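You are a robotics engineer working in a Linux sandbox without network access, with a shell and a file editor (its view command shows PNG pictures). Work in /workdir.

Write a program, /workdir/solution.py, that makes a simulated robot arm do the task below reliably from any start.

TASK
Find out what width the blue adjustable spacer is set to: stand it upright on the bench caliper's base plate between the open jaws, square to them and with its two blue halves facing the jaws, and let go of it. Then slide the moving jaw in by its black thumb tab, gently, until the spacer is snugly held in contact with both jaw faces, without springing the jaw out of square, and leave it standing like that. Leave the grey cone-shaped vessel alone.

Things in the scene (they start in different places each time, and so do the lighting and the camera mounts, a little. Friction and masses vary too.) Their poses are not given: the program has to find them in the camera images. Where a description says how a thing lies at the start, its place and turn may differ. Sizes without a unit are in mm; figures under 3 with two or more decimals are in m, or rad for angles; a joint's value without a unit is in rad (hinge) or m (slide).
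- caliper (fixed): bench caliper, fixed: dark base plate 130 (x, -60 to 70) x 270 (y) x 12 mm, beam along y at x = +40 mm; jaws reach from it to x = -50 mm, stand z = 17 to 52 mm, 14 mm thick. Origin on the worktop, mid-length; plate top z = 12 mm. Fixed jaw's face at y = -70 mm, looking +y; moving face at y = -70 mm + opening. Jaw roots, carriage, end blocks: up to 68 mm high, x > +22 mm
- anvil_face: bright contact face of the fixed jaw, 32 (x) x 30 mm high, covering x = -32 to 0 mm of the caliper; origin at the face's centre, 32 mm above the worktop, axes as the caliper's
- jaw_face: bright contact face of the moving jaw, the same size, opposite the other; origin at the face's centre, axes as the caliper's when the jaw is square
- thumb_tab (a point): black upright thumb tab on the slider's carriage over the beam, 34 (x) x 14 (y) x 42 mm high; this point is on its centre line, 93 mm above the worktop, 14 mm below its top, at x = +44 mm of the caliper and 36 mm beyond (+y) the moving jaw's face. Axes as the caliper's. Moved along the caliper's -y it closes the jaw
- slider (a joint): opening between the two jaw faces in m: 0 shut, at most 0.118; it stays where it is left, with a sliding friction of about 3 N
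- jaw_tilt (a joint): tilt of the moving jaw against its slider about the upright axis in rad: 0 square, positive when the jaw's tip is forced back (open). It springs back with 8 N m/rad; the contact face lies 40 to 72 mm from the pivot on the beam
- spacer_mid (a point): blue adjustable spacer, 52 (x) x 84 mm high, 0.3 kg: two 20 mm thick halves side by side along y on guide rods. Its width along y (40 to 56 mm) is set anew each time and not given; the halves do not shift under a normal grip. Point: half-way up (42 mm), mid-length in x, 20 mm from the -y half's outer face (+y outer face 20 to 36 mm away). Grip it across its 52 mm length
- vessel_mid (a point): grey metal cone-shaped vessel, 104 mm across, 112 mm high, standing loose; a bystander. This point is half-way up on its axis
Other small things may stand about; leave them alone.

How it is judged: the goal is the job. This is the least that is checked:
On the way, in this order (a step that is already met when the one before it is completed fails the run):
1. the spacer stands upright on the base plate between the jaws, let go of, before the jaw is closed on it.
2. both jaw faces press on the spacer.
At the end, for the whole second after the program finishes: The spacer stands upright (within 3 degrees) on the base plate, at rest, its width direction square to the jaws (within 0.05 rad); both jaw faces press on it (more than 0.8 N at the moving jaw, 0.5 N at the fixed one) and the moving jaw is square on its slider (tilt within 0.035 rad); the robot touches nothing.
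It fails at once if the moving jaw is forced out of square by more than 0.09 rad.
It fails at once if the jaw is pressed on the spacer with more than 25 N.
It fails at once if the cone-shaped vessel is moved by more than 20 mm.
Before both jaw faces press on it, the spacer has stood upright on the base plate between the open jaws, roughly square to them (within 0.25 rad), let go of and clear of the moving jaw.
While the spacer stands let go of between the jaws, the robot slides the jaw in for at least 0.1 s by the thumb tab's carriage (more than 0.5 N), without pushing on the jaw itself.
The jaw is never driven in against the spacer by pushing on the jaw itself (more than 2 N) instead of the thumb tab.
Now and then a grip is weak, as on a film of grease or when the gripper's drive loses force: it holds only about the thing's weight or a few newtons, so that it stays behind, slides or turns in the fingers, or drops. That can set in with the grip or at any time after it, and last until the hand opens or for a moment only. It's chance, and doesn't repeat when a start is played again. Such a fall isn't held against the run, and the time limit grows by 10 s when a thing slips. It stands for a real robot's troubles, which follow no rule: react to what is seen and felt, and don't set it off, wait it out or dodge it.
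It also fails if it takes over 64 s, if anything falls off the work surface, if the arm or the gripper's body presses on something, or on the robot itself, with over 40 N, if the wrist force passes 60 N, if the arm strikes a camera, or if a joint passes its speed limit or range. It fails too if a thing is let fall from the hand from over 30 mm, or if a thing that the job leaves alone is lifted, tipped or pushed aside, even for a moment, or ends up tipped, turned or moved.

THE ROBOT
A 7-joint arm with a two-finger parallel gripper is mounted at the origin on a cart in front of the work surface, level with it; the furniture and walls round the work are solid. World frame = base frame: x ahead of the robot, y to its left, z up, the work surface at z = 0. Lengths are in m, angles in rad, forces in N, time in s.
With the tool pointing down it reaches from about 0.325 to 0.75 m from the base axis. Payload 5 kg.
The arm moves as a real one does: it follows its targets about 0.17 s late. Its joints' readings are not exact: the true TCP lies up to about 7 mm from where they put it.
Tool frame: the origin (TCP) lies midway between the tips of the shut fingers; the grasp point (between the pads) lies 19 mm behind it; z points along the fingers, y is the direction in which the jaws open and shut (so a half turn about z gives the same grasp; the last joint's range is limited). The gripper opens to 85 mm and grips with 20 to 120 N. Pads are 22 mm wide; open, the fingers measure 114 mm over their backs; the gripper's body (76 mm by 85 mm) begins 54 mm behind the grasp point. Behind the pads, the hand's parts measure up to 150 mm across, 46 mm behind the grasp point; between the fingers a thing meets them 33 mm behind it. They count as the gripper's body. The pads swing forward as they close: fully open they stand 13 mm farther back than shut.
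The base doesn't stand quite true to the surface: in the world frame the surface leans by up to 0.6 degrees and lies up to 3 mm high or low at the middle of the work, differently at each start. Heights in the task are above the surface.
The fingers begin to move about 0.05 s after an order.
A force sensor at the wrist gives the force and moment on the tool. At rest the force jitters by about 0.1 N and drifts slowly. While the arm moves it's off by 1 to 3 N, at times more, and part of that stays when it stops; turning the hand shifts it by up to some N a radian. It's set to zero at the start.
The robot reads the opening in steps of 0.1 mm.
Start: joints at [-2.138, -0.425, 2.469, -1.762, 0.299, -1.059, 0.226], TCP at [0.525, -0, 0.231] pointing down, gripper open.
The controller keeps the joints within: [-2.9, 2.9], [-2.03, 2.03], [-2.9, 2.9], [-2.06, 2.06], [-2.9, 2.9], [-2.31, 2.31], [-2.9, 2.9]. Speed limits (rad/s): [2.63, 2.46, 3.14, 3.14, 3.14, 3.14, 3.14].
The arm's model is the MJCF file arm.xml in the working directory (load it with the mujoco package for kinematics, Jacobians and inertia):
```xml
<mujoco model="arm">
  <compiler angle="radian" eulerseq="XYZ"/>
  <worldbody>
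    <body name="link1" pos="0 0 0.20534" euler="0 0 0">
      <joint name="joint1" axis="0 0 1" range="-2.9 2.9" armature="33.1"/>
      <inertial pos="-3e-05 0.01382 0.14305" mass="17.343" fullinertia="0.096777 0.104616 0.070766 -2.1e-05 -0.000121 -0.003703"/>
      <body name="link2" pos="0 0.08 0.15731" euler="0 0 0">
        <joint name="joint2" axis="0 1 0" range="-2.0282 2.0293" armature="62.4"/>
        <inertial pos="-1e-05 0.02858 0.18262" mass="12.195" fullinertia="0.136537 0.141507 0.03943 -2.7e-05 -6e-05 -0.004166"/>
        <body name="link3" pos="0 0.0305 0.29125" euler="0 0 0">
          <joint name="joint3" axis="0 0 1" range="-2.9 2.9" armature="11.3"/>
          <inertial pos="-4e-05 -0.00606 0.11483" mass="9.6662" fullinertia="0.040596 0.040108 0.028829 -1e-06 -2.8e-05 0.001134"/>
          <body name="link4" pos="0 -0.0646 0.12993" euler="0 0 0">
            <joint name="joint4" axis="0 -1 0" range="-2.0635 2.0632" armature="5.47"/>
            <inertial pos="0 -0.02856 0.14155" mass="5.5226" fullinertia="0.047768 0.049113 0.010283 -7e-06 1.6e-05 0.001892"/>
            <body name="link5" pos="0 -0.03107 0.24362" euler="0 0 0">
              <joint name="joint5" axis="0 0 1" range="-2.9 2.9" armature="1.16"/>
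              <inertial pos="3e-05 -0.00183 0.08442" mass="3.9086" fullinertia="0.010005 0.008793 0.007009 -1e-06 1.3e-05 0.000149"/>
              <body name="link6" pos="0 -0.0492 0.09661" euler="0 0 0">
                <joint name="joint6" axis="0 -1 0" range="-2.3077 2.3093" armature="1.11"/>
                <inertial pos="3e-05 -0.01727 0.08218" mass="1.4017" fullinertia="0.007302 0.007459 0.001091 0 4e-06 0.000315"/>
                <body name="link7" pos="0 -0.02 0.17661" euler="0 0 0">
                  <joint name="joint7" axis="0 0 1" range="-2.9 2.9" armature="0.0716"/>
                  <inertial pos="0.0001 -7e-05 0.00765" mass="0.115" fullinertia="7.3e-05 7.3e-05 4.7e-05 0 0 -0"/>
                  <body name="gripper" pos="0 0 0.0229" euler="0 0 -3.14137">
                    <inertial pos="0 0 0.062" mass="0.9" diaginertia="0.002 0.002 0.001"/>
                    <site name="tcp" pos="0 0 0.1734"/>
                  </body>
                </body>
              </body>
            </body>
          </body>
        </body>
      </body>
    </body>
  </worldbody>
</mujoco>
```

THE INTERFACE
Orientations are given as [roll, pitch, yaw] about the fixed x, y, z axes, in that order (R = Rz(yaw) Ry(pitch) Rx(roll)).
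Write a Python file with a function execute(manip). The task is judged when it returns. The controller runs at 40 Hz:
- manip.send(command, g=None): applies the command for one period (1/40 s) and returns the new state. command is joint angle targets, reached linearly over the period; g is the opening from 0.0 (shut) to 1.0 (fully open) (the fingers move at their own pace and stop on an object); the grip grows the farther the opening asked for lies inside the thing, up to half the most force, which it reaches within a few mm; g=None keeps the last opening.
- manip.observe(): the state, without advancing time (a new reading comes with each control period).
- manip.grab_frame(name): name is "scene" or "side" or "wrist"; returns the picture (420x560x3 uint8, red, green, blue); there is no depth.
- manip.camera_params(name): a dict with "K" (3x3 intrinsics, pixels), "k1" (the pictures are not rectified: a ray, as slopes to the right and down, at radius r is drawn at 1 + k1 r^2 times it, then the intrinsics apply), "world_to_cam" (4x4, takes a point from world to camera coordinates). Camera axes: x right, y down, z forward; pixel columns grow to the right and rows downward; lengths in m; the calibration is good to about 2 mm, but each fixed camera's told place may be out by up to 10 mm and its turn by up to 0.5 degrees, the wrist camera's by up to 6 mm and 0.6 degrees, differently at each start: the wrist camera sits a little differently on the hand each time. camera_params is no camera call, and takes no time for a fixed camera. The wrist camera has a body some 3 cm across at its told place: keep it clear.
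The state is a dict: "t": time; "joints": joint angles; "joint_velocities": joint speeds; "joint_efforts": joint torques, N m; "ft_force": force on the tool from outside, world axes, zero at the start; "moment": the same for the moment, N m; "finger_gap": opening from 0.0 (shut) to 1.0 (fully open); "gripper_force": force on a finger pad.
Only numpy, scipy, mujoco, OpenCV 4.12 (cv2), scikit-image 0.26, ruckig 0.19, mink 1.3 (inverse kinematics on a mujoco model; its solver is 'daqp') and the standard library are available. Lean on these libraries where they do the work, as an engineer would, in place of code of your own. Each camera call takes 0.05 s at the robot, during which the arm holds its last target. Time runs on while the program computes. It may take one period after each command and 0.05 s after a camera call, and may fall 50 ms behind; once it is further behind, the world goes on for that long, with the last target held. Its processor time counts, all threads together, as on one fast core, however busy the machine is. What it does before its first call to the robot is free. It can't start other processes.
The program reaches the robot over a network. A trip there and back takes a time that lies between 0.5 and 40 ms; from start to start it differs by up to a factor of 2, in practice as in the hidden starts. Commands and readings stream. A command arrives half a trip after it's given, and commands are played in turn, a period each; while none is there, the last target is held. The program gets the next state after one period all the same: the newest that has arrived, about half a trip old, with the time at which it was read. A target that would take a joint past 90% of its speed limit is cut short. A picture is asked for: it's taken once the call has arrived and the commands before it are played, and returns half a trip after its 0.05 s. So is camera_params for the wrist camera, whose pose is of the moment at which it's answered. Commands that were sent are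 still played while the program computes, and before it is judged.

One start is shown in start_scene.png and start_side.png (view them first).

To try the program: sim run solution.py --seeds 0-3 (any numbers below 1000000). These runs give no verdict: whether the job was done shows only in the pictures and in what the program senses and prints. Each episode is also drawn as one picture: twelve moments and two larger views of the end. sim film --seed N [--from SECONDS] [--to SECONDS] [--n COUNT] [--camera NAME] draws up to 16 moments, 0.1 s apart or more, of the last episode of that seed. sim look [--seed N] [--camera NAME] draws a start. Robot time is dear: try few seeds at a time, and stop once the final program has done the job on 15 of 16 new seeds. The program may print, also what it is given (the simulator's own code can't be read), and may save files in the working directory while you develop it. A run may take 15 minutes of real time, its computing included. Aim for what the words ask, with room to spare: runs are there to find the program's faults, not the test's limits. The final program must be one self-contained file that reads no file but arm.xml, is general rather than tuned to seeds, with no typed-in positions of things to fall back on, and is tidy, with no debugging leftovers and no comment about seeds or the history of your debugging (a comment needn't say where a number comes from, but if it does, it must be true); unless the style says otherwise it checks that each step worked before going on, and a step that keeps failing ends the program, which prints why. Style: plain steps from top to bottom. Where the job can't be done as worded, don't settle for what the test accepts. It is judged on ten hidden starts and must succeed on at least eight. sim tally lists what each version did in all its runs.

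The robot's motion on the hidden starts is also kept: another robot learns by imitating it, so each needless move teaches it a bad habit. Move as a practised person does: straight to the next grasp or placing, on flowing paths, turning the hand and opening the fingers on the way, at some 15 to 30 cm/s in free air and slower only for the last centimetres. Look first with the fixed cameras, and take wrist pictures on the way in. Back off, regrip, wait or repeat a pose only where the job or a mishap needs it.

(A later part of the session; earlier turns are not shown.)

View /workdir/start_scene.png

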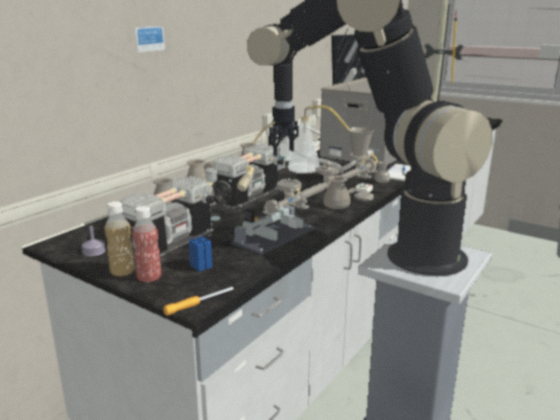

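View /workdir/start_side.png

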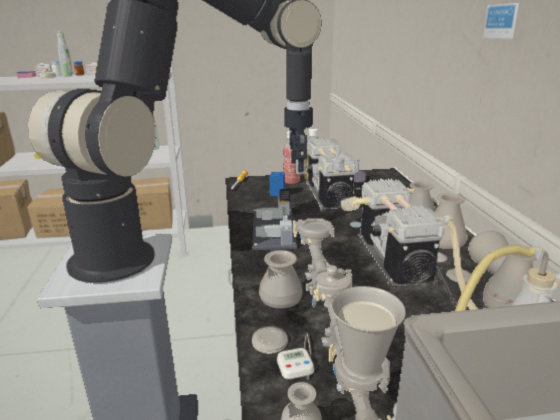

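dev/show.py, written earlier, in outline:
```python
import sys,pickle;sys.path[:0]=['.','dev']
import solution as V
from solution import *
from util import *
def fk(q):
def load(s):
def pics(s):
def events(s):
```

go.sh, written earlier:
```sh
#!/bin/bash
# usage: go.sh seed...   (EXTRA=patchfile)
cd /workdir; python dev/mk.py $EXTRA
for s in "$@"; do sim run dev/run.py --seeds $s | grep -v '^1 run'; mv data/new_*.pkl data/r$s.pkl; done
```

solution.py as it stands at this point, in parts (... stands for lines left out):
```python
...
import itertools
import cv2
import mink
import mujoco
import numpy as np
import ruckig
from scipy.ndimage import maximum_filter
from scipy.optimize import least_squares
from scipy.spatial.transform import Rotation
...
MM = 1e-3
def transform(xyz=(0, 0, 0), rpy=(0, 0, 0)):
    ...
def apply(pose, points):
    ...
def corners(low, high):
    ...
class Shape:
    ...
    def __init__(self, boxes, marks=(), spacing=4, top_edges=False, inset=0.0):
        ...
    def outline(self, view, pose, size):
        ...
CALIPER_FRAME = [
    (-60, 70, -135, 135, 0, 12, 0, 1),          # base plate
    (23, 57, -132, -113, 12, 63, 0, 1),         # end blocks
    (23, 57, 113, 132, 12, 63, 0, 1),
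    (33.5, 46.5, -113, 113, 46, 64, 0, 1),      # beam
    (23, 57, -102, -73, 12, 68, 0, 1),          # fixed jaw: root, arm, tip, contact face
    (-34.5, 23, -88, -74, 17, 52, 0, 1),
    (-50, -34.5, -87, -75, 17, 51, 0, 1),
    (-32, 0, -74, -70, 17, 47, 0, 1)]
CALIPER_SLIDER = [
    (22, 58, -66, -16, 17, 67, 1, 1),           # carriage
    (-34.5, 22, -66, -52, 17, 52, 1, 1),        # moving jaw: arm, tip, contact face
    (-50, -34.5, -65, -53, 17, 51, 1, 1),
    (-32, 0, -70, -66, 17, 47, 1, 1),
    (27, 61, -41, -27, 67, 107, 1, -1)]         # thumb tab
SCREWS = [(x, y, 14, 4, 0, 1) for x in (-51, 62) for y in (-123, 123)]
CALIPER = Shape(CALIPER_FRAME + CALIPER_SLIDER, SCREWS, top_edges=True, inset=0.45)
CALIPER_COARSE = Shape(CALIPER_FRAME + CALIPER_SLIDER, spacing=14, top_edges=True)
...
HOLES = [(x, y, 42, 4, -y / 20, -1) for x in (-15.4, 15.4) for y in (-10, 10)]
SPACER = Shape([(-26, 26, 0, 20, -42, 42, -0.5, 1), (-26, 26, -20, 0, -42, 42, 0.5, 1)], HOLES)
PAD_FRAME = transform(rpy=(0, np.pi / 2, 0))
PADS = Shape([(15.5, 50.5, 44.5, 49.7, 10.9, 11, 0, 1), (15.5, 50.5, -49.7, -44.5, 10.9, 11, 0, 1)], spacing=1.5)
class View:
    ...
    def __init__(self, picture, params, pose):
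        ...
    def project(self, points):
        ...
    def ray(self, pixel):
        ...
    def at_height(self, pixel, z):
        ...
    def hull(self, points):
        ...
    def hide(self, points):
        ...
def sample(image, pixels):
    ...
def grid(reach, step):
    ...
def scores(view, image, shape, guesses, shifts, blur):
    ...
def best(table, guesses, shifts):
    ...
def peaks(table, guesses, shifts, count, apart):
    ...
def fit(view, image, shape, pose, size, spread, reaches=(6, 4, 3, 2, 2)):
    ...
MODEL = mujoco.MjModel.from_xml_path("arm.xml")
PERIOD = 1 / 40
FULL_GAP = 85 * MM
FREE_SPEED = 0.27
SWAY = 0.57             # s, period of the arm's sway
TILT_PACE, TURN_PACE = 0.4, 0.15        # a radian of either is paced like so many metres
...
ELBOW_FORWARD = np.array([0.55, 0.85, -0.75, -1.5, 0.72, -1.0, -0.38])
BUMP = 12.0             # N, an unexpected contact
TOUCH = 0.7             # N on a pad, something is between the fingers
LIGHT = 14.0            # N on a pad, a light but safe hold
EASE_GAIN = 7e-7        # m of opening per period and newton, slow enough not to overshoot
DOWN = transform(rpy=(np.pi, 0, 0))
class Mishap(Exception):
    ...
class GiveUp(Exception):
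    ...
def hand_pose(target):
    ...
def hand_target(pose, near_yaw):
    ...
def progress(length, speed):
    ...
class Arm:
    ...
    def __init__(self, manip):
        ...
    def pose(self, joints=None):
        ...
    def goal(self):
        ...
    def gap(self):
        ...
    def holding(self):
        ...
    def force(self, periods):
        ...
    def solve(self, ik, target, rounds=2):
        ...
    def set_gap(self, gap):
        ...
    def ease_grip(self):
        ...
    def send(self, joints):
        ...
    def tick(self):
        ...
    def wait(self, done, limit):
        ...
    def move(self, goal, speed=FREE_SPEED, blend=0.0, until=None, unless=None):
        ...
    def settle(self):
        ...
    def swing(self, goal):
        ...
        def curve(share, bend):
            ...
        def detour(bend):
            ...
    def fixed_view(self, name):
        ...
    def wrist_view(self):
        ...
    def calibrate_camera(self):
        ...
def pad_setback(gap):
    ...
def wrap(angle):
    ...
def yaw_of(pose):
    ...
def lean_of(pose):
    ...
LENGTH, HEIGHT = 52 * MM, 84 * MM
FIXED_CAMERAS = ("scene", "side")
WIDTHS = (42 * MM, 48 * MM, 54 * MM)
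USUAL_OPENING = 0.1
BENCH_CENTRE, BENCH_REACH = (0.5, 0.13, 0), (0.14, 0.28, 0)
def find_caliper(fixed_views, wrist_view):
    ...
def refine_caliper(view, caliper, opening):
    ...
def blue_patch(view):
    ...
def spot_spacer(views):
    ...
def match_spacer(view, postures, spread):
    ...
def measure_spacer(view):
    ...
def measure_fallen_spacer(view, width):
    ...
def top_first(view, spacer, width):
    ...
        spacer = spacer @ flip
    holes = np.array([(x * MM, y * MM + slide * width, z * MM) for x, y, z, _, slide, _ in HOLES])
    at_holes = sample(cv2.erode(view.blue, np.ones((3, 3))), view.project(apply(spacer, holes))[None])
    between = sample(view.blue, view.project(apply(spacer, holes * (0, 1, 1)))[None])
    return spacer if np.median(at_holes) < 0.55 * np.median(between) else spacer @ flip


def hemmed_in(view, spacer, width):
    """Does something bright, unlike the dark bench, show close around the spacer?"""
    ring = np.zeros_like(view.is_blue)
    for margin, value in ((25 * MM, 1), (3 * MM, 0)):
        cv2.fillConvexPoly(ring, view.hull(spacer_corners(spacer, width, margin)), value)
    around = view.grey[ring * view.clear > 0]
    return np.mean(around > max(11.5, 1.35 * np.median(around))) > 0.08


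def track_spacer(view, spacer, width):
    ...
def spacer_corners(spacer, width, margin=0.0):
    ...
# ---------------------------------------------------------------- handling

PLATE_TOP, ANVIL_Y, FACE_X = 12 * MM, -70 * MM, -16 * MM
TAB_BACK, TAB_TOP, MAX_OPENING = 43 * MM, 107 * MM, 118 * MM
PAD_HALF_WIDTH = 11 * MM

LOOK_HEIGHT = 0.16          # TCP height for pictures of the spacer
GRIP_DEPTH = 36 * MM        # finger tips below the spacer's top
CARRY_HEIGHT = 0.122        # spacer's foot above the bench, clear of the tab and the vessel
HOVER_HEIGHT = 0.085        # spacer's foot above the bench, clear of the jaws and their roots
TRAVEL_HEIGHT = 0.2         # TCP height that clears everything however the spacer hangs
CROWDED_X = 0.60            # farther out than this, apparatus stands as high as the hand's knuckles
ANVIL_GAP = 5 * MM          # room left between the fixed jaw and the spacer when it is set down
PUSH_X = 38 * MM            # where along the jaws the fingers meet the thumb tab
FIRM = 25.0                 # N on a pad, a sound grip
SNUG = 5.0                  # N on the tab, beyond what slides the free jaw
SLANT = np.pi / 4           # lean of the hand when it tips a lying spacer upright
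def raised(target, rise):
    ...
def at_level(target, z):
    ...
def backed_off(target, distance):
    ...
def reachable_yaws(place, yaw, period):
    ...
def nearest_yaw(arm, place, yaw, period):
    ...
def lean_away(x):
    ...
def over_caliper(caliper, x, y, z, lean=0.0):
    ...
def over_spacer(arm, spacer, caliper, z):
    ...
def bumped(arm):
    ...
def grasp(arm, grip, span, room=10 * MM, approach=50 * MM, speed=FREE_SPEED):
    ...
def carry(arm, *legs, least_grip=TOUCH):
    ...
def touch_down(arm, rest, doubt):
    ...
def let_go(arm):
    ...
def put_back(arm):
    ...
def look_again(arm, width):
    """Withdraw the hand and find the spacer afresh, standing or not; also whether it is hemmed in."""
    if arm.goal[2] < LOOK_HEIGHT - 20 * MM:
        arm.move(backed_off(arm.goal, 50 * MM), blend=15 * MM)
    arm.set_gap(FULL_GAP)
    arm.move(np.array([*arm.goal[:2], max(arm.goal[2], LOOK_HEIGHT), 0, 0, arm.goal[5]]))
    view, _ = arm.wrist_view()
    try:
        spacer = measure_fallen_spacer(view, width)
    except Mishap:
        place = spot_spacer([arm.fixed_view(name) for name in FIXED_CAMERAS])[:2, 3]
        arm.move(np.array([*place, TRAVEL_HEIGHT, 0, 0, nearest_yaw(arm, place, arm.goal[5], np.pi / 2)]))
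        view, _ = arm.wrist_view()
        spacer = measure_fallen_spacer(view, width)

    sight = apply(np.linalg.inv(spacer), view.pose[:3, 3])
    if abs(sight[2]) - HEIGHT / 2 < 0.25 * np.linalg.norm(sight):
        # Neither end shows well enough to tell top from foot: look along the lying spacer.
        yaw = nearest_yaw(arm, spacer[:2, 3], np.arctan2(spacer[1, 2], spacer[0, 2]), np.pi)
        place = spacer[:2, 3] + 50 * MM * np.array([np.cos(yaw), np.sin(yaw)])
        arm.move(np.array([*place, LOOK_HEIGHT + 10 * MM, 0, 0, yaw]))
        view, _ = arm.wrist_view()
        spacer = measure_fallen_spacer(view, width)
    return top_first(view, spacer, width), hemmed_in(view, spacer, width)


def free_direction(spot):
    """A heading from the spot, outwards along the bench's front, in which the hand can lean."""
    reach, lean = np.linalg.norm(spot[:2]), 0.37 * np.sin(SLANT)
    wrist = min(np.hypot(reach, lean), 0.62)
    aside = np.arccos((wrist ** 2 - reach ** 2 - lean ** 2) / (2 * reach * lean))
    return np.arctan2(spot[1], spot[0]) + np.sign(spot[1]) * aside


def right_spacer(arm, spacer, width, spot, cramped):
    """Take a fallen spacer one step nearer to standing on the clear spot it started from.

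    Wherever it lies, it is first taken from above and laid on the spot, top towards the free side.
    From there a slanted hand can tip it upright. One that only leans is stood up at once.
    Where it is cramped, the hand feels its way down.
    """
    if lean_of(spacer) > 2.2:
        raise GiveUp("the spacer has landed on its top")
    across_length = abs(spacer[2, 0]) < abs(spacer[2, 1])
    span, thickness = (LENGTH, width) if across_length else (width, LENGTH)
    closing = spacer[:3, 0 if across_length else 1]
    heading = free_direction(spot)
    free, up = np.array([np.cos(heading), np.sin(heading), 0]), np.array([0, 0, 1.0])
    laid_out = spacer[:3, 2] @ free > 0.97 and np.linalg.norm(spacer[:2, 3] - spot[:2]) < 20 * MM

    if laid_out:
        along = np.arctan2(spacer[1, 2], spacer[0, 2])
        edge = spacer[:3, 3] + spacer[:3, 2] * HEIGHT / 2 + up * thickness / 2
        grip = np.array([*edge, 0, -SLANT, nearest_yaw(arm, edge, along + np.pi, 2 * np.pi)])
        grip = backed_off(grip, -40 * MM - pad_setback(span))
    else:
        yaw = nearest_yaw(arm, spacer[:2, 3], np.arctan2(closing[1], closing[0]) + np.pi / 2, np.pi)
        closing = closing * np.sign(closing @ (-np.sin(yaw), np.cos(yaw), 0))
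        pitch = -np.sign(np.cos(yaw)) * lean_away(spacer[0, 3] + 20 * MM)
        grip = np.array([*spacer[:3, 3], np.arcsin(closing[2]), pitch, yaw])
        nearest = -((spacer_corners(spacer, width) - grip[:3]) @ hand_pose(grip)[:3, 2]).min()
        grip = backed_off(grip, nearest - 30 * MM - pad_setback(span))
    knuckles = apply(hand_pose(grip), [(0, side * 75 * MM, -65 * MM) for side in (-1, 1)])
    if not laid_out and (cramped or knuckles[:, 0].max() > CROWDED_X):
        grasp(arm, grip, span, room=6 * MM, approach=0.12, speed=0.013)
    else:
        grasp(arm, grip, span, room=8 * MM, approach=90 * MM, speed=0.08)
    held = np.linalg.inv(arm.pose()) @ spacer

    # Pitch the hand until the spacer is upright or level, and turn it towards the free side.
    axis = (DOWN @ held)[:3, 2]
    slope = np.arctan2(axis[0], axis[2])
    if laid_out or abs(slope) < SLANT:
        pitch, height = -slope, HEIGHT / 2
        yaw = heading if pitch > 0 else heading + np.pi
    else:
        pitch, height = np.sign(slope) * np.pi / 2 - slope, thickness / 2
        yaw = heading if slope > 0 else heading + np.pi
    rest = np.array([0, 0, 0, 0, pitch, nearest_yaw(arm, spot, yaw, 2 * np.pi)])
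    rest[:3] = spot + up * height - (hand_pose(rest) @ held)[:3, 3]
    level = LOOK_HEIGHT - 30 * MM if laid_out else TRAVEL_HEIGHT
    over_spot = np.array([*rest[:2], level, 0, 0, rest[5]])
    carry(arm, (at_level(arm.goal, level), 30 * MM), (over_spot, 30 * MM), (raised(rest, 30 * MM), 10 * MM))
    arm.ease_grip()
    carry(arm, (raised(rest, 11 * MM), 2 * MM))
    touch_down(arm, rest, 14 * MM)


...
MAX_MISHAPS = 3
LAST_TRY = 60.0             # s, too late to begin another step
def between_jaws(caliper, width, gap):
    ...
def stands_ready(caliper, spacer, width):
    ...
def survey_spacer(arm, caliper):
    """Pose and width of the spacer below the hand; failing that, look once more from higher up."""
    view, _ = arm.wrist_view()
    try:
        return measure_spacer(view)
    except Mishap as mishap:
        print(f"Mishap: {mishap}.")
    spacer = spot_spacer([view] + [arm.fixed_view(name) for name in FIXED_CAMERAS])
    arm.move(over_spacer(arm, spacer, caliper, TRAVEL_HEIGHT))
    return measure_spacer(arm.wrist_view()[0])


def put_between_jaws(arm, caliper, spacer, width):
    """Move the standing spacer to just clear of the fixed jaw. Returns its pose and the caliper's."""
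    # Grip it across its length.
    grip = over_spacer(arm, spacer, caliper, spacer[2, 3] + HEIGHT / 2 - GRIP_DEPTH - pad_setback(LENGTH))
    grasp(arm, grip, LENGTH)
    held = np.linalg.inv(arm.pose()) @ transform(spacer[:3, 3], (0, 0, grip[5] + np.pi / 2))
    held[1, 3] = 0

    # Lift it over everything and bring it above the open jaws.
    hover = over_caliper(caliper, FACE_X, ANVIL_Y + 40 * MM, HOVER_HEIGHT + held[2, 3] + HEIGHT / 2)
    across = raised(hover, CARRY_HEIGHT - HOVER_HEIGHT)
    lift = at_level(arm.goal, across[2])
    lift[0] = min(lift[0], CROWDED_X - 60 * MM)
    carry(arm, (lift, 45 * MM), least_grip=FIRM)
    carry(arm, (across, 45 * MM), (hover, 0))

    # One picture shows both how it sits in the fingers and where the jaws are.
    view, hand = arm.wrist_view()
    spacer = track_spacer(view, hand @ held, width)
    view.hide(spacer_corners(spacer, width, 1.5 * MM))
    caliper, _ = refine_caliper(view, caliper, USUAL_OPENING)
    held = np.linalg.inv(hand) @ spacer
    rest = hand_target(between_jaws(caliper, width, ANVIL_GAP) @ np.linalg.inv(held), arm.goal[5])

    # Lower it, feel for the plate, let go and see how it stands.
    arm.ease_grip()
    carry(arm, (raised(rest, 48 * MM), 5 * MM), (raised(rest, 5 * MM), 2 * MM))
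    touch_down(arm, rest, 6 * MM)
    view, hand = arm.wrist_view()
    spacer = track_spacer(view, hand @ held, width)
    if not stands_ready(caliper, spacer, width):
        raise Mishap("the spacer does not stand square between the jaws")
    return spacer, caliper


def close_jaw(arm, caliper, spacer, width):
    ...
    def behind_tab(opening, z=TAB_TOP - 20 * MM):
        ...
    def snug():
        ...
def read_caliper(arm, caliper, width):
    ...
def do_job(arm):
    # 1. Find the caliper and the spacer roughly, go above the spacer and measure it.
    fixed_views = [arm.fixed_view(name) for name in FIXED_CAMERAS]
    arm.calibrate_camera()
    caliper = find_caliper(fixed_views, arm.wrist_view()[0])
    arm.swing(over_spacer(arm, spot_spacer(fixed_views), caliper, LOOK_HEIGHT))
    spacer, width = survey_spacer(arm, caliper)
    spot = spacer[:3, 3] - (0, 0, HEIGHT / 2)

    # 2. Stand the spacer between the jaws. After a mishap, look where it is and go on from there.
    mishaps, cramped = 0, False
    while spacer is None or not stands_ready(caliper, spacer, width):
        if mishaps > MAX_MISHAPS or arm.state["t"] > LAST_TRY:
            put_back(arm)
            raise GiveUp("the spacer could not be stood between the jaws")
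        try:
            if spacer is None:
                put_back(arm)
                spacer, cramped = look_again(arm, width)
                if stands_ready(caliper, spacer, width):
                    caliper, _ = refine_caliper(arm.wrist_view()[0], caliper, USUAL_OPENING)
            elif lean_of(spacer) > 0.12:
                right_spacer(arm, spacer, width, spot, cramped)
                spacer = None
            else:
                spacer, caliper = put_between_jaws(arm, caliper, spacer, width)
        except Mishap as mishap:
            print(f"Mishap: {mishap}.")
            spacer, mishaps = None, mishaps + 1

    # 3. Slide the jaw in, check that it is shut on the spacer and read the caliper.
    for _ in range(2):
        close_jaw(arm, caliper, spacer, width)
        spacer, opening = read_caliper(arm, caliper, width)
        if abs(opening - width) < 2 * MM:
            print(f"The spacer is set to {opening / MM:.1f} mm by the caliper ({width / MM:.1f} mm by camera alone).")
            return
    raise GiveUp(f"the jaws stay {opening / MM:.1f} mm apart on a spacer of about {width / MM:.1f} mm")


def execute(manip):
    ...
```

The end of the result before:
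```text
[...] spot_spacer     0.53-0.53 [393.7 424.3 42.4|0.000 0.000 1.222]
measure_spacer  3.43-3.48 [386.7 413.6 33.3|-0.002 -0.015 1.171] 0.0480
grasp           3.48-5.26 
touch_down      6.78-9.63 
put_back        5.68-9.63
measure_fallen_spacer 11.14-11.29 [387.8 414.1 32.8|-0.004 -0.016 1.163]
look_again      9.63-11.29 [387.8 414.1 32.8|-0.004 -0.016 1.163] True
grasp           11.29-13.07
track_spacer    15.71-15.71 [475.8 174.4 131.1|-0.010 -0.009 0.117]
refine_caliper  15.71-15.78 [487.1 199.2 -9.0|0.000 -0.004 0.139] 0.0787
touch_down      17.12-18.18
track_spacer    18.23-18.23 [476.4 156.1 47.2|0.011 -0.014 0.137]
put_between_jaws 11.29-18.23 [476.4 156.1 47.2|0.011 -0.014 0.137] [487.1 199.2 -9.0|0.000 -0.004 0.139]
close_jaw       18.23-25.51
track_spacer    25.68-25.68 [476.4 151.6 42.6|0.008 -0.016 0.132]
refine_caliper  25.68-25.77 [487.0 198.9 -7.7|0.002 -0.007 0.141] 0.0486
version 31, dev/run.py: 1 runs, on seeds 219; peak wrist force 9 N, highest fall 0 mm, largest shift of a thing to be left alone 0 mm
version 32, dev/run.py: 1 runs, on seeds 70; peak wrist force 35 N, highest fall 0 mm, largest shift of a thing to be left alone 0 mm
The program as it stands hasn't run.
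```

```bash
cd /workdir && awk 'length>120{print FNR}' solution.py; grep -n -i "seed\|debug\|todo\|open(" solution.py; sed -n '/^# -* arm/,/def swing/p' solution.py; md5sum solution.py
```

```text
# ---------------------------------------------------------------- arm

MODEL = mujoco.MjModel.from_xml_path("arm.xml")
PERIOD = 1 / 40
FULL_GAP = 85 * MM
FREE_SPEED = 0.27
SWAY = 0.57             # s, period of the arm's sway
TILT_PACE, TURN_PACE = 0.4, 0.15        # a radian of either is paced like so many metres
# Working posture for a hand straight ahead. The elbow is held a little out to the side (joint 3),
# which keeps the wrist bent when the hand leans back.
ELBOW_FORWARD = np.array([0.55, 0.85, -0.75, -1.5, 0.72, -1.0, -0.38])
BUMP = 12.0             # N, an unexpected contact
TOUCH = 0.7             # N on a pad, something is between the fingers
LIGHT = 14.0            # N on a pad, a light but safe hold
EASE_GAIN = 7e-7        # m of opening per period and newton, slow enough not to overshoot
DOWN = transform(rpy=(np.pi, 0, 0))


class Mishap(Exception):
    """A step did not work, but can be tried again."""


class GiveUp(Exception):
    """The job cannot go on."""


def hand_pose(target):
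    """A target is x, y, z, roll, pitch, yaw, with all angles zero for the hand pointing down."""
    return transform(target[:3], target[3:]) @ DOWN


def hand_target(pose, near_yaw):
    roll, pitch, yaw = Rotation.from_matrix((pose @ DOWN)[:3, :3]).as_euler("xyz")
    return np.array([*pose[:3, 3], roll, pitch, near_yaw + wrap(yaw - near_yaw)])


def progress(length, speed):
    """Jerk-limited progress from 0 to 1 along a leg, one value per period.

    Either the ramp or, on a short leg, the whole push lasts one sway of the arm, so little sway is left.
    """
    length = max(length, 1e-5)
    long_leg = speed > 0.05 and length > speed * (SWAY + 0.1)
    speed = min(speed, length / SWAY)
    ramp = SWAY if long_leg else max(0.15, speed / 0.8)
    leg, path = ruckig.InputParameter(1), ruckig.Trajectory(1)
    leg.current_position, leg.target_position = [0.0], [length]
    leg.max_velocity, leg.max_acceleration, leg.max_jerk = [speed], [speed / ramp], [speed / ramp / 0.1]
    ruckig.Ruckig(1).calculate(leg, path)
    times = np.arange(PERIOD, path.duration + PERIOD, PERIOD)
    return np.array([path.at_time(min(t, path.duration))[0][0] for t in times]) / length


class Arm:
    """Streams straight, blended hand moves to the robot and takes its pictures."""

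    def __init__(self, manip):
        self.manip, self.state = manip, manip.observe()
        self.data = mujoco.MjData(MODEL)
        self.ik = mink.Configuration(MODEL, np.array(self.state["joints"]))
        self.hand_task = mink.FrameTask("tcp", "site", position_cost=1, orientation_cost=0.3)
        self.posture_task = mink.PostureTask(MODEL, cost=[0, 0, 0.01, 0, 0, 0, 0], gain=0.1)
        self.posture_task.set_target(ELBOW_FORWARD)
        self.limits = [mink.ConfigurationLimit(MODEL, gain=0.2, min_distance_from_limits=0.03)]
        self.target = hand_target(self.pose(), 0)
        self.plan = np.empty((0, 6))
        self.gap_order, self.easing = FULL_GAP, False
        self.taken_from = None
        self.forces = [np.array(self.state["ft_force"])]
        self.camera = manip.camera_params("wrist")
        self.mount = np.linalg.inv(self.camera["world_to_cam"] @ self.pose())

    def pose(self, joints=None):
        self.data.qpos[:] = self.state["joints"] if joints is None else joints
        mujoco.mj_kinematics(MODEL, self.data)
        pose = np.eye(4)
        pose[:3, :3], pose[:3, 3] = self.data.site_xmat[0].reshape(3, 3), self.data.site_xpos[0]
        return pose

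    @property
    def goal(self):
        return (self.plan[-1] if len(self.plan) else self.target).copy()

    @property
    def gap(self):
        return self.state["finger_gap"] * FULL_GAP

    @property
    def holding(self):
        return self.taken_from is not None and self.state["gripper_force"] > TOUCH

    def force(self, periods):
        return np.mean(self.forces[-periods:], axis=0)

    def solve(self, ik, target, rounds=2):
        self.hand_task.set_target(mink.SE3.from_matrix(hand_pose(target)))
        tasks = [self.hand_task, self.posture_task]
        for _ in range(rounds):
            ik.integrate_inplace(mink.solve_ik(ik, tasks, PERIOD, "daqp", damping=1e-5, limits=self.limits), PERIOD)
        return ik.q

    def set_gap(self, gap):
        self.gap_order, self.easing = min(gap, FULL_GAP), False

    def ease_grip(self):
        """Go over to a light hold, so that the pads slide before the stiff arm can press the load down hard."""
        if not self.easing:
            # Start from the order that just keeps most of the present force; `send` does the rest.
            self.gap_order, self.easing = self.gap + 0.01 * MM * (self.state["gripper_force"] - 50), True

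    def send(self, joints):
        if self.easing:
            self.gap_order += EASE_GAIN * (self.state["gripper_force"] - LIGHT)
        self.state = self.manip.send(joints, self.gap_order / FULL_GAP)
        self.forces.append(np.array(self.state["ft_force"]))

    def tick(self):
        if len(self.plan):
            self.target, self.plan = self.plan[0], self.plan[1:]
        self.send(self.solve(self.ik, self.target))

    def wait(self, done, limit):
        for _ in range(round(limit / PERIOD)):
            if done():
                return True
            self.tick()
        return done()

    def move(self, goal, speed=FREE_SPEED, blend=0.0, until=None, unless=None):
        """Add a straight leg and play it to within `blend` of its end, where the next may join in.

        Returns True if the leg ended early. On `until`, a contact, the lagging hand is held where it
        has got to; on `unless` it runs out to the last target sent.
        """
        start = self.goal
        delta = goal - start
        way, tilt, turn = (np.linalg.norm(part) for part in np.split(delta, (3, 5)))
        length = max(way, TILT_PACE * tilt + TURN_PACE * turn * (1 + tilt))
        share = progress(length, speed)
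        count = max(len(share), len(self.plan))
        share = np.pad(share, (0, count - len(share)), constant_values=1)
        self.plan = np.vstack([self.plan, np.tile(start, (count - len(self.plan), 1))]) + np.outer(share, delta)
        for left in length * (1 - share):
            self.tick()
            if until is not None and until():
                self.plan, self.target = self.plan[:0], hand_target(self.pose(), self.target[5])
                return True
            if unless is not None and unless():
                self.plan = self.plan[:0]
                return True
            if left < blend:
                break
        return False

    def settle(self):
        self.wait(lambda: not len(self.plan) and abs(self.state["joint_velocities"]).max() < 0.06, 1.5)

    def swing(self, goal):
5b58db6d441a0ec82308431e23bdf865  solution.py
```

```bash
cd /workdir && sim run solution.py --seeds 220-223 | grep -v drawn
```

```text
seed 220: stopped at 5.38 s: the force at the wrist passed 60 N (5.38 s, 0.87 s of it while the program computed)
  peaks (forces smoothed over 0.04 s; joint_speed as a share of its limit): {'wrist_N': 71.94, 'joint_speed': 0.64}
  printed:
    Mishap: the hand met something on the way to the spacer.
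seed 221: ran (20.45 s, 0.8 s of it while the program computed)
  peaks (forces smoothed over 0.04 s; joint_speed as a share of its limit): {'wrist_N': 9.7, 'joint_speed': 0.65}
  printed:
    The spacer is set to 53.3 mm by the caliper (53.0 mm by camera alone).
seed 222: ran (20.73 s, 1.15 s of it while the program computed)
  peaks (forces smoothed over 0.04 s; joint_speed as a share of its limit): {'wrist_N': 12.93, 'joint_speed': 0.68}
  printed:
    The spacer is set to 43.8 mm by the caliper (43.3 mm by camera alone).
seed 223: ran (20.72 s, 1.1 s of it while the program computed)
  peaks (forces smoothed over 0.04 s; joint_speed as a share of its limit): {'wrist_N': 14.84, 'joint_speed': 0.76}
  printed:
    The spacer is set to 45.4 mm by the caliper (45.4 mm by camera alone).
4 run
```

```bash
cd /workdir && cp $(ls -t pics/film_*_220.png | head -1) a.png
```

View /workdir/a.png

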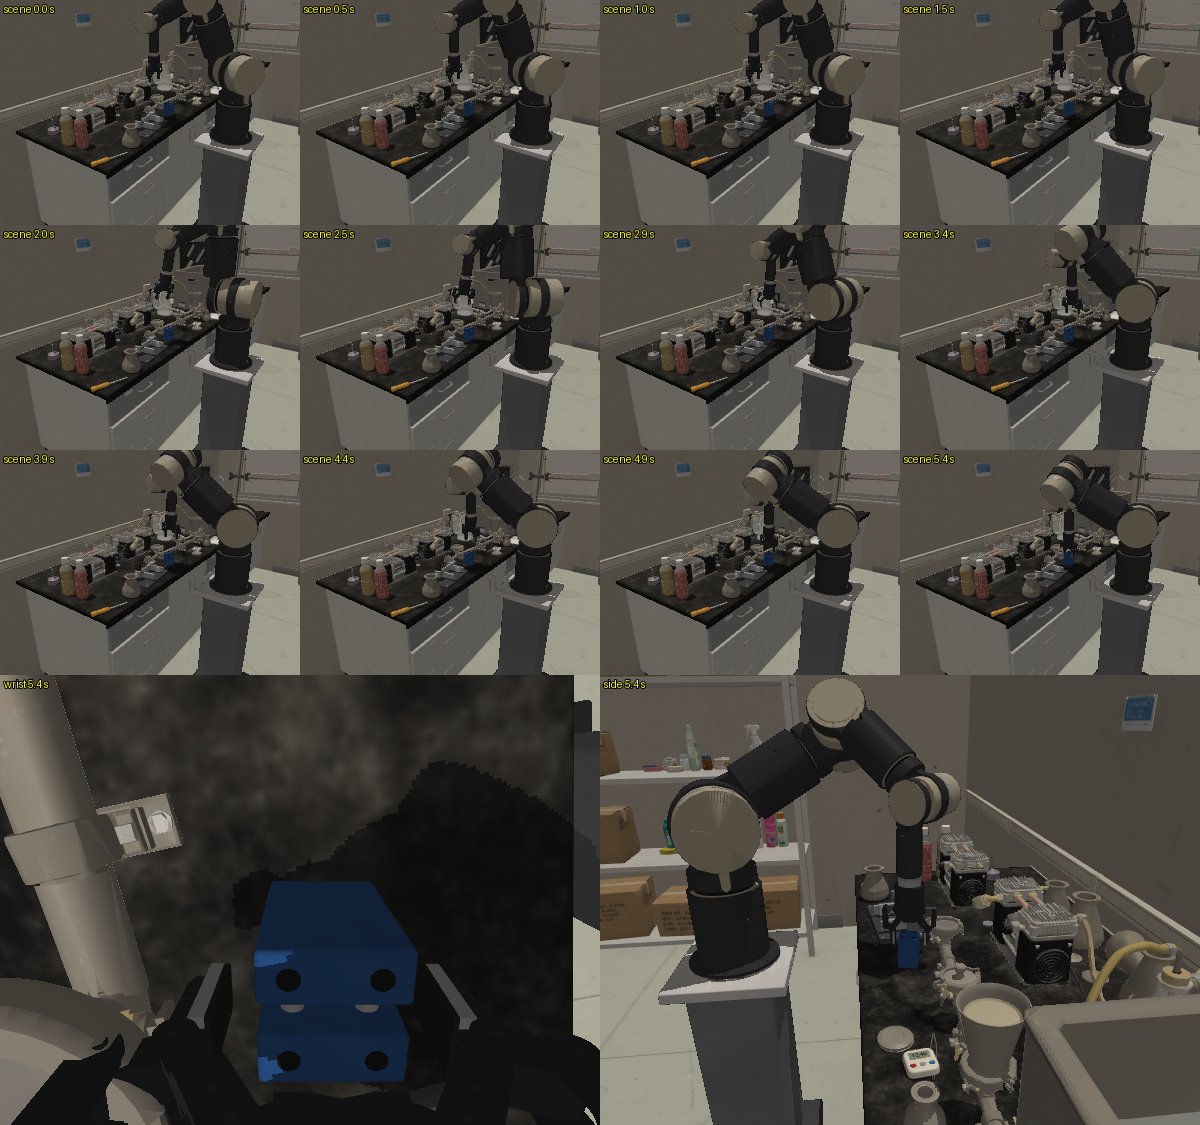

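```bash
cd /workdir && cat > dev/x.py <<'E'
def grasp(arm,grip,*a,**k):
    print(grip)
    for d in ((0.03,0,0),(-.03,0.0,0)):
        arm.move(at_level(grip,.16)+np.r_[d,0,0,0]+(0,.07,0,0,0,0));v,h=arm.wrist_view();fit(v,v.blue,SPACER,transform(grip[:3]),.05,[1e-6]*7)
    raise GiveUp('look only')
E
EXTRA=dev/x.py dev/go.sh 220; python dev/show.py 220; sim film --seed 220 --from 0 --to 1 --n 1 --camera wrist
```

View /workdir/a.png

```text
seed 220: ran (7.13 s, 0.53 s of it while the program computed)
  peaks (forces smoothed over 0.04 s; joint_speed as a share of its limit): {'wrist_N': 0.69, 'joint_speed': 0.64}
  printed:
    [ 0.46757449 -0.08433916  0.03222596  0.          0.         -1.77881424]
    Stopped: look only.
seed 220 drawn, picture: /workdir/pics/film_90_220.png
      fit PADS 0.97;
find_caliper    0.23-0.65 [442.0 175.5 0.0|0.000 0.000 0.120]
spot_spacer     0.65-0.70 [462.3 -100.5 38.7|0.000 0.000 0.000]      fit SPACER 1.00;      fit SPACER 1.00;      fit SPACER 1.00;      fit SPACER 1.00;
measure_spacer  3.63-3.68 [467.6 -84.3 31.1|-0.005 0.011 2.934] 0.0515      fit SPACER 0.07;      fit SPACER 0.20;
picture: /workdir/pics/part_14_220.png
```

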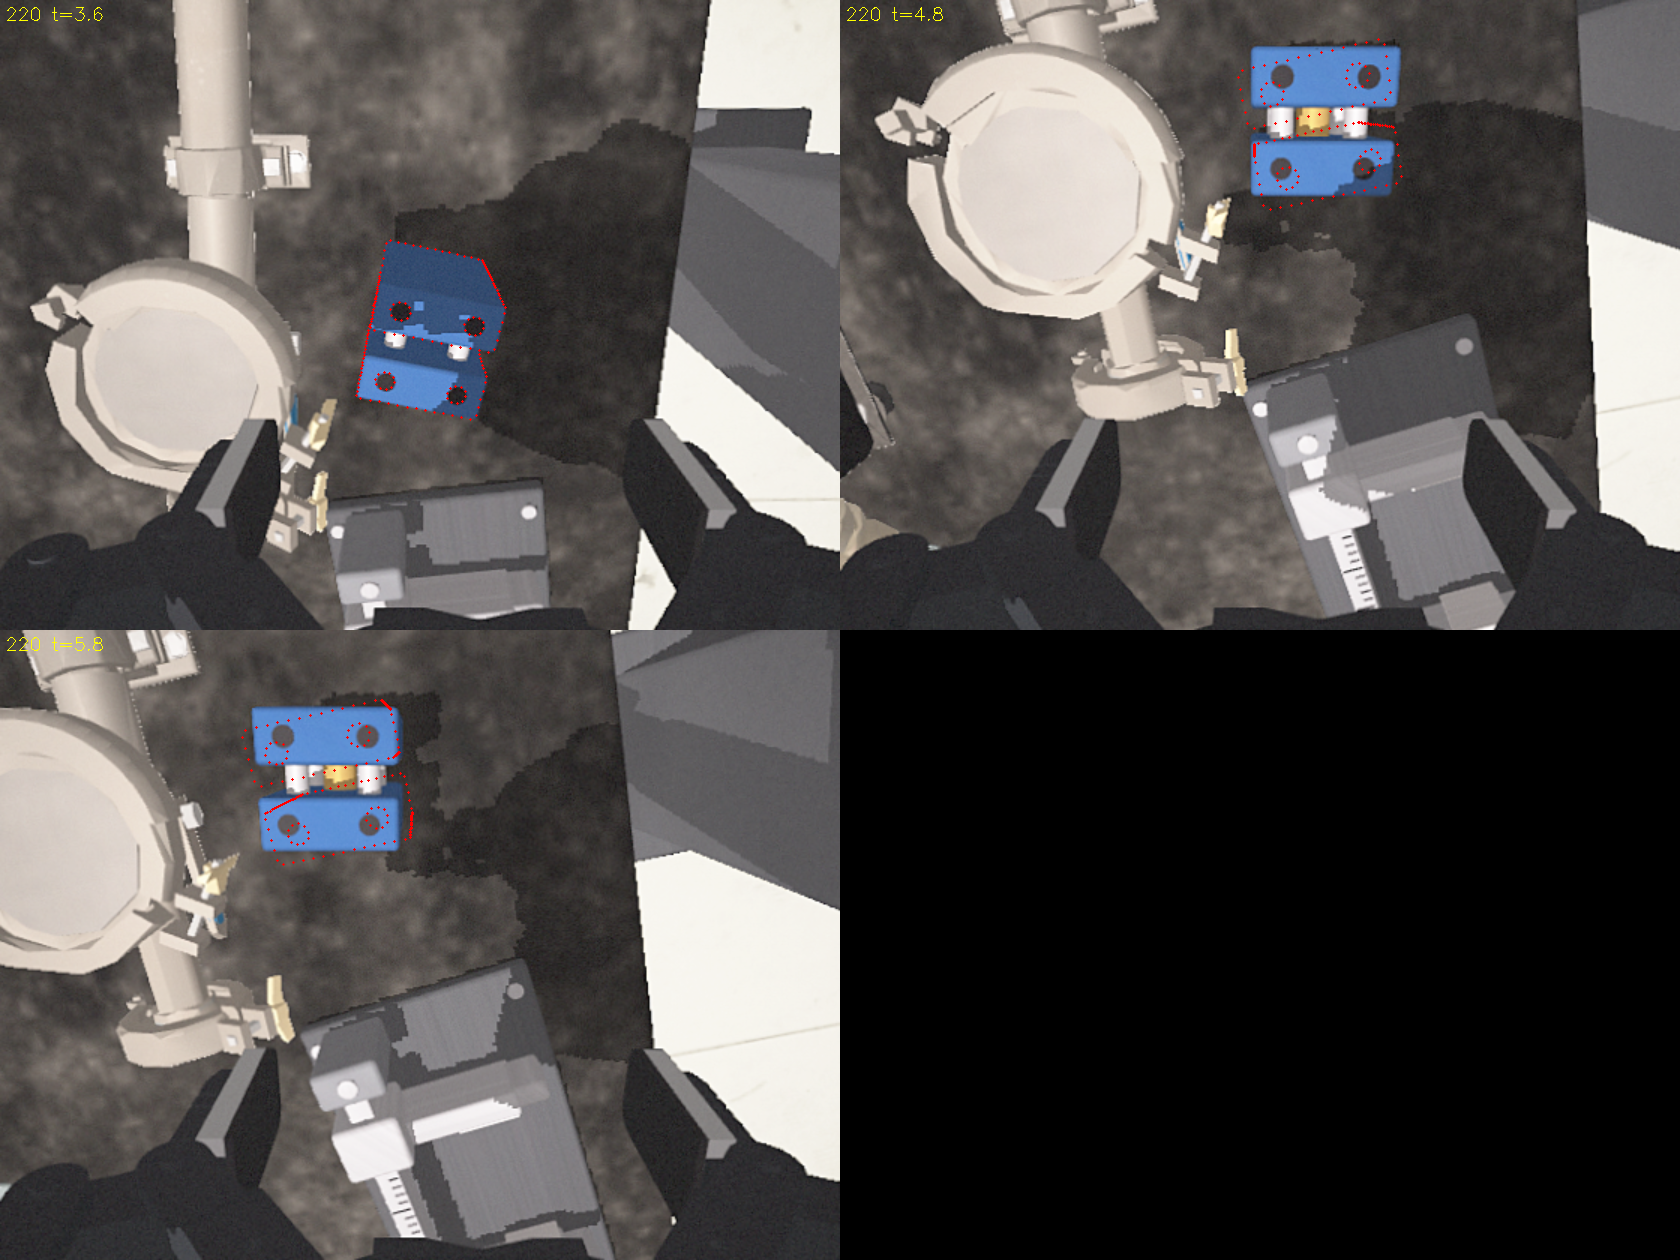

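```bash
cd /workdir && python - <<'E'
import sys;sys.path[:0]=['.','dev']
from show import *
log,fr,ev=load(220);V_={}
for e in ev:
    if e[0]=='fit' and e[4]=='SPACER': V_[e[2]]=View(fr[e[2]][1],WP,e[3]);
vs=list(V_.values());S=[e for e in ev if e[0]=='fit' and e[4]=='SPACER'][0][5][1];S=S@transform(rpy=(0,0,np.pi*(S[0,0]<0)))
print(WP['K'])
def tri(px):
    N=np.zeros((3,3));m=np.zeros(3)
    for v,p,o in zip(vs,px,((0,0),(840,0),(0,630))):
        if p is None: continue
        r=v.ray((np.array(p)-o)/1.5);A=np.eye(3)-np.outer(r,r);N+=A;m+=A@v.pose[:3,3]
    X=np.linalg.solve(N,m);return X*1000,(apply(np.linalg.inv(S),X)+(0,0,.042))*1000
print('wing tip',tri([(333,401),(1229,200),(238,855)]))
print('wing nut',tri([(318,432),(1215,220),(214,880)]))
print('lug',tri([(305,460),(1198,293),(196,952)]))
# height slices: where all three views are bright
out=[]
for z in (.07,.08,.09,.10,.11,.12):
    g=np.stack(np.meshgrid(np.arange(0,120)*MM,np.arange(-70,70)*MM,[z-.042],indexing='xy'),-1)[:,:,0]
    b=np.stack([np.clip(sample(v.grey,v.project(apply(S,g)))*17,0,255) for v in vs],-1).astype(np.uint8);b=cv2.resize(b,None,fx=4,fy=4)
    for x in (26,46,56,66): cv2.line(b,(4*x,0),(4*x,560),(0,255,255))
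    cv2.line(b,(0,280),(480,280),(0,255,255));cv2.putText(b,str(z),(5,20),0,.7,(0,0,255),2);out.append(b)
tile(out,3,'a.png')
E
```

View /workdir/a.png

```text
[[404.6   0.  275.8]
 [  0.  404.6 206.6]
 [  0.    0.    1. ]]
wing tip (array([505.6, -66.7,  81.3]), array([34.1, 25.3, 91.6]))
wing nut (array([509.8, -63. ,  99.9]), array([ 37.7,  30. , 110.3]))
lug (array([523.3, -38. ,  88.4]), array([45.6, 57.1, 98.5]))
```

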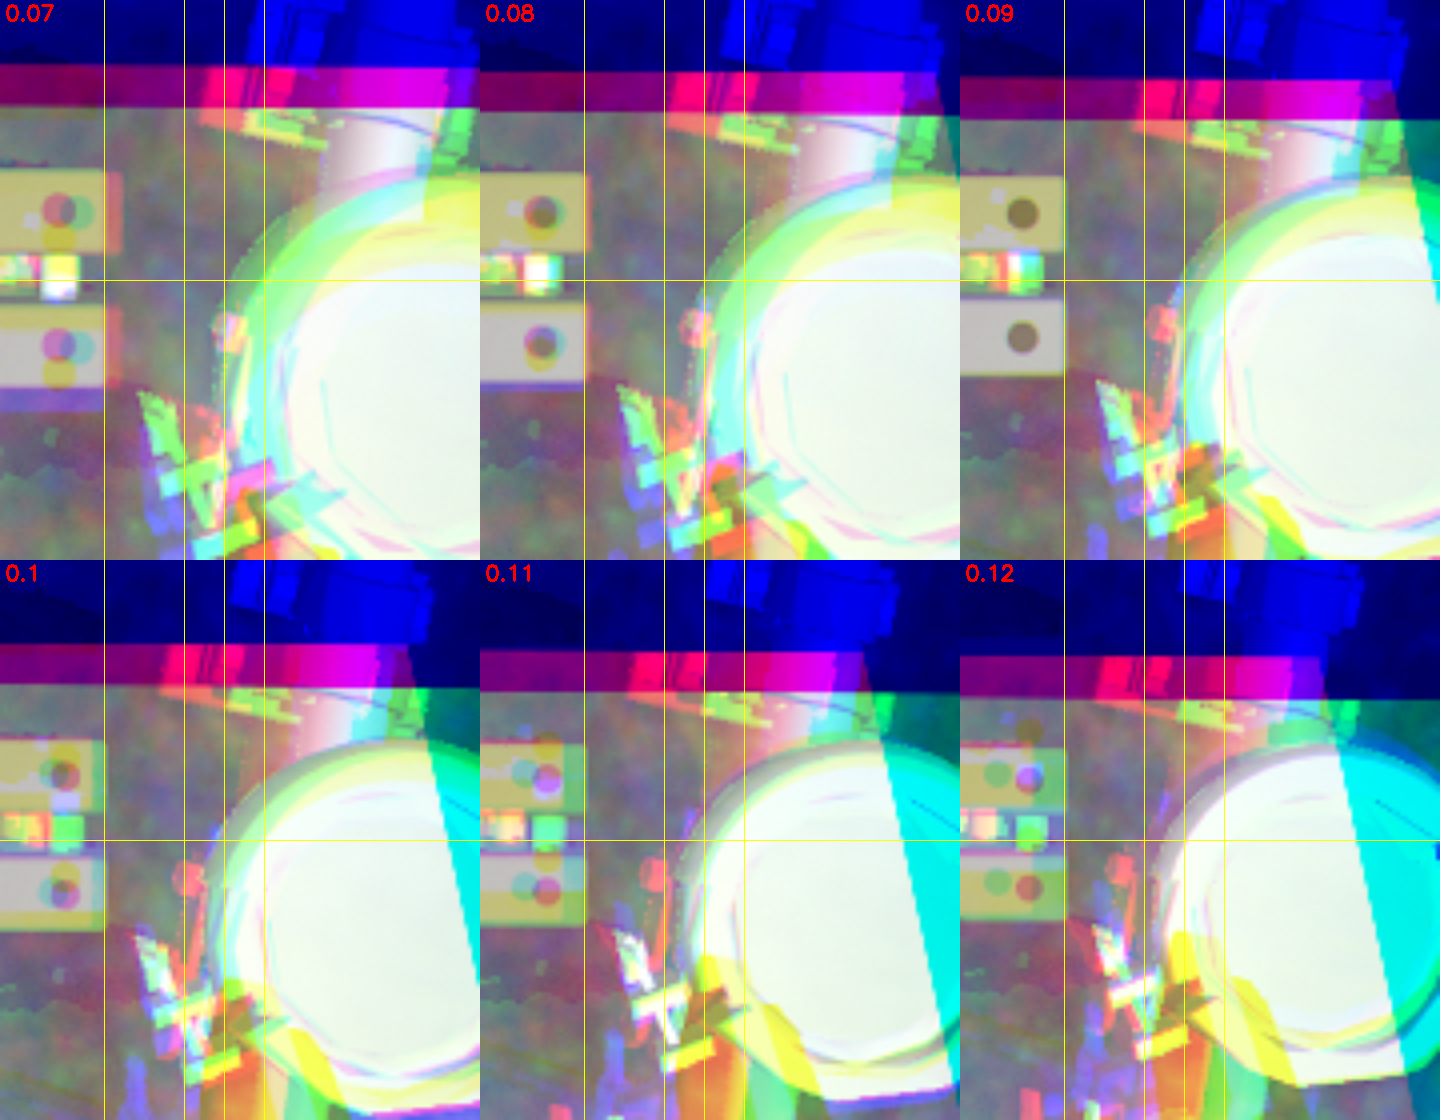

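```bash
cd /workdir && python - <<'E'
s=open('solution.py').read()
def R(a,b):
    global s
    assert s.count(a)==1,(a,s.count(a)); s=s.replace(a,b)
R('''def hemmed_in(view, spacer, width):
    """Does something bright, unlike the dark bench, show close around the spacer?"""
''','''def stands_out(grey):
    """Which of these samples are too bright to be the dark bench?"""
    return grey > max(11, 1.35 * np.median(grey))


def free_reach(view, spacer):
    """How far from the standing spacer's centre, along its length, there is room for the finger links."""
    spots = grid((80 * MM, 14 * MM, 0), 2 * MM)[:, :, 0] + (0, 0, HEIGHT / 2 + 25 * MM)
    points, eye = apply(spacer, spots), view.pose[:3, 3]
    bright = stands_out(sample(view.grey * view.clear * (1 - view.is_blue), view.project(points)))
    # Nearer to the robot than the spacer, what is bright is the floor beyond the bench's edge.
    behind = eye[0] + (points[..., 0] - eye[0]) * eye[2] / (eye[2] - points[..., 2])
    blocked = np.mean(bright & (behind > spacer[0, 3] - 20 * MM), axis=1) > 0.25
    reach = abs(spots[:, 0, 0])
    return reach[blocked & (reach > LENGTH / 2 + 10 * MM)].min(initial=np.inf)


def hemmed_in(view, spacer, width):
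    """Does something show close around the fallen spacer?"""
''')
R('''    around = view.grey[ring * view.clear > 0]
    return np.mean(around > max(11.5, 1.35 * np.median(around))) > 0.08
''','''    return stands_out(view.grey[ring * view.clear > 0]).mean() > 0.08
''')
R("CARRY_HEIGHT = 0.122        # spacer's foot above the bench, clear of the tab and the vessel",
  "CARRY_HEIGHT = 0.13         # spacer's foot above the bench, clear of the tab, the vessel and the pipework")
R("GRIP_DEPTH = 36 * MM        # finger tips below the spacer's top","GRIP_DEPTH = 36 * MM        # finger tips below the spacer's top, where there is room")
R('''standing or not; also whether it is hemmed in."""''','''standing or not. Returns the picture too."""''')
R("    return top_first(view, spacer, width), hemmed_in(view, spacer, width)\n","    return view, top_first(view, spacer, width)\n")
R("def right_spacer(arm, spacer, width, spot, cramped):","def right_spacer(arm, view, spacer, width, spot):")
R("(cramped or knuckles","(hemmed_in(view, spacer, width) or knuckles")
R('''    """Pose and width of the spacer below the hand; failing that, look once more from higher up."""''',
  '''    """Picture, pose and width of the spacer below the hand; failing that, look once more from higher up."""''')
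R("        return measure_spacer(view)\n","        return view, *measure_spacer(view)\n")
R("    return measure_spacer(arm.wrist_view()[0])\n","    view, _ = arm.wrist_view()\n    return view, *measure_spacer(view)\n")
R("def put_between_jaws(arm, caliper, spacer, width):","def put_between_jaws(arm, view, caliper, spacer, width):")
R('''    # Grip it across its length.
    grip = over_spacer(arm, spacer, caliper, spacer[2, 3] + HEIGHT / 2 - GRIP_DEPTH - pad_setback(LENGTH))
    grasp(arm, grip, LENGTH)
''','''    # Grip it across its length; close beside something tall, less deeply and with the fingers less open.
    tight = np.interp(free_reach(view, spacer), (56 * MM, 80 * MM), (1, 0))
    depth = GRIP_DEPTH - tight * 23 * MM
    grip = over_spacer(arm, spacer, caliper, spacer[2, 3] + HEIGHT / 2 - depth - pad_setback(LENGTH))
    grasp(arm, grip, LENGTH, room=(10 - 5 * tight) * MM)
''')
R("    spacer, width = survey_spacer(arm, caliper)\n","    view, spacer, width = survey_spacer(arm, caliper)\n")
R("    mishaps, cramped = 0, False\n","    mishaps = 0\n")
R("spacer, cramped = look_again(arm, width)","view, spacer = look_again(arm, width)")
R("refine_caliper(arm.wrist_view()[0], caliper, USUAL_OPENING)","refine_caliper(view, caliper, USUAL_OPENING)")
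R("right_spacer(arm, spacer, width, spot, cramped)\n","right_spacer(arm, view, spacer, width, spot)\n")
R("= put_between_jaws(arm, caliper,","= put_between_jaws(arm, view, caliper,")
open('solution.py','w').write(s)
E
awk 'length>120{print FNR}' solution.py; python - <<'E'
import sys,glob,re;sys.path[:0]=['.','dev']
from show import *
for f in sorted(glob.glob('data/r*.pkl')):
    s=re.findall(r'r(\d+)',f)[0];log,fr,ev=load(s);sp=[e for e in ev if e[0]=='fit' and e[4]=='SPACER'];e=max((x for x in sp if x[2]==sp[0][2]),key=lambda x:x[5][0])
    v=View(fr[e[2]][1],WP,e[3]);hand=fk(fr[e[2]][2]['joints']);half,tip=.0425,-.013
    for side in (-1,1):
        for wide,inner,outer,front in ((13,-1,10,2),(15,3,22,-6),(22,-6,50,-42)):
            v.hide(apply(hand,corners((-wide*MM,side*(half+inner*MM),-0.09),(wide*MM,side*(half+outer*MM),tip+front*MM))))
    P=e[5][1];print(s,(P[:2,3]*1000).round(),round(yaw_of(P),2),free_reach(v,P), [free_reach(v,P@transform(rpy=(0,0,a))) for a in (.8,1.6,2.4)])
E
```

```text
0 [ 391. -207.] 0.63 inf [np.float64(inf), np.float64(inf), np.float64(inf)]
1 [ 378. -281.] 0.84 inf [np.float64(inf), np.float64(inf), np.float64(inf)]
10 [538. 376.] 0.24 0.076 [np.float64(inf), np.float64(inf), np.float64(inf)]
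100 [526. 425.] 2.69 inf [np.float64(inf), np.float64(inf), np.float64(inf)]
103 [ 459. -242.] 1.5 inf [np.float64(inf), np.float64(inf), np.float64(inf)]
13 [ 461. -151.] 1.55 inf [np.float64(inf), np.float64(0.07), np.float64(0.08)]
14 [565. 373.] 2.84 0.054 [np.float64(0.056), np.float64(inf), np.float64(inf)]
16 [409. 378.] 0.05 inf [np.float64(inf), np.float64(inf), np.float64(inf)]
2 [ 430. -166.] 2.1 inf [np.float64(inf), np.float64(inf), np.float64(inf)]
201 [378. 409.] 2.53 0.062 [np.float64(inf), np.float64(inf), np.float64(0.052000000000000005)]
219 [ 427. -295.] 1.41 0.038 [np.float64(inf), np.float64(inf), np.float64(inf)]
220 [468. -84.] 2.93 0.052000000000000005 [np.float64(0.044), np.float64(inf), np.float64(inf)]
3 [491. 379.] 2.59 inf [np.float64(inf), np.float64(inf), np.float64(inf)]
59 [404. 397.] 1.74 inf [np.float64(inf), np.float64(inf), np.float64(inf)]
62 [ 398. -146.] -0.13 inf [np.float64(inf), np.float64(inf), np.float64(inf)]
70 [387. 414.] 1.17 inf [np.float64(inf), np.float64(inf), np.float64(inf)]
71 [ 426. -215.] 2.77 inf [np.float64(0.062), np.float64(inf), np.float64(inf)]
```

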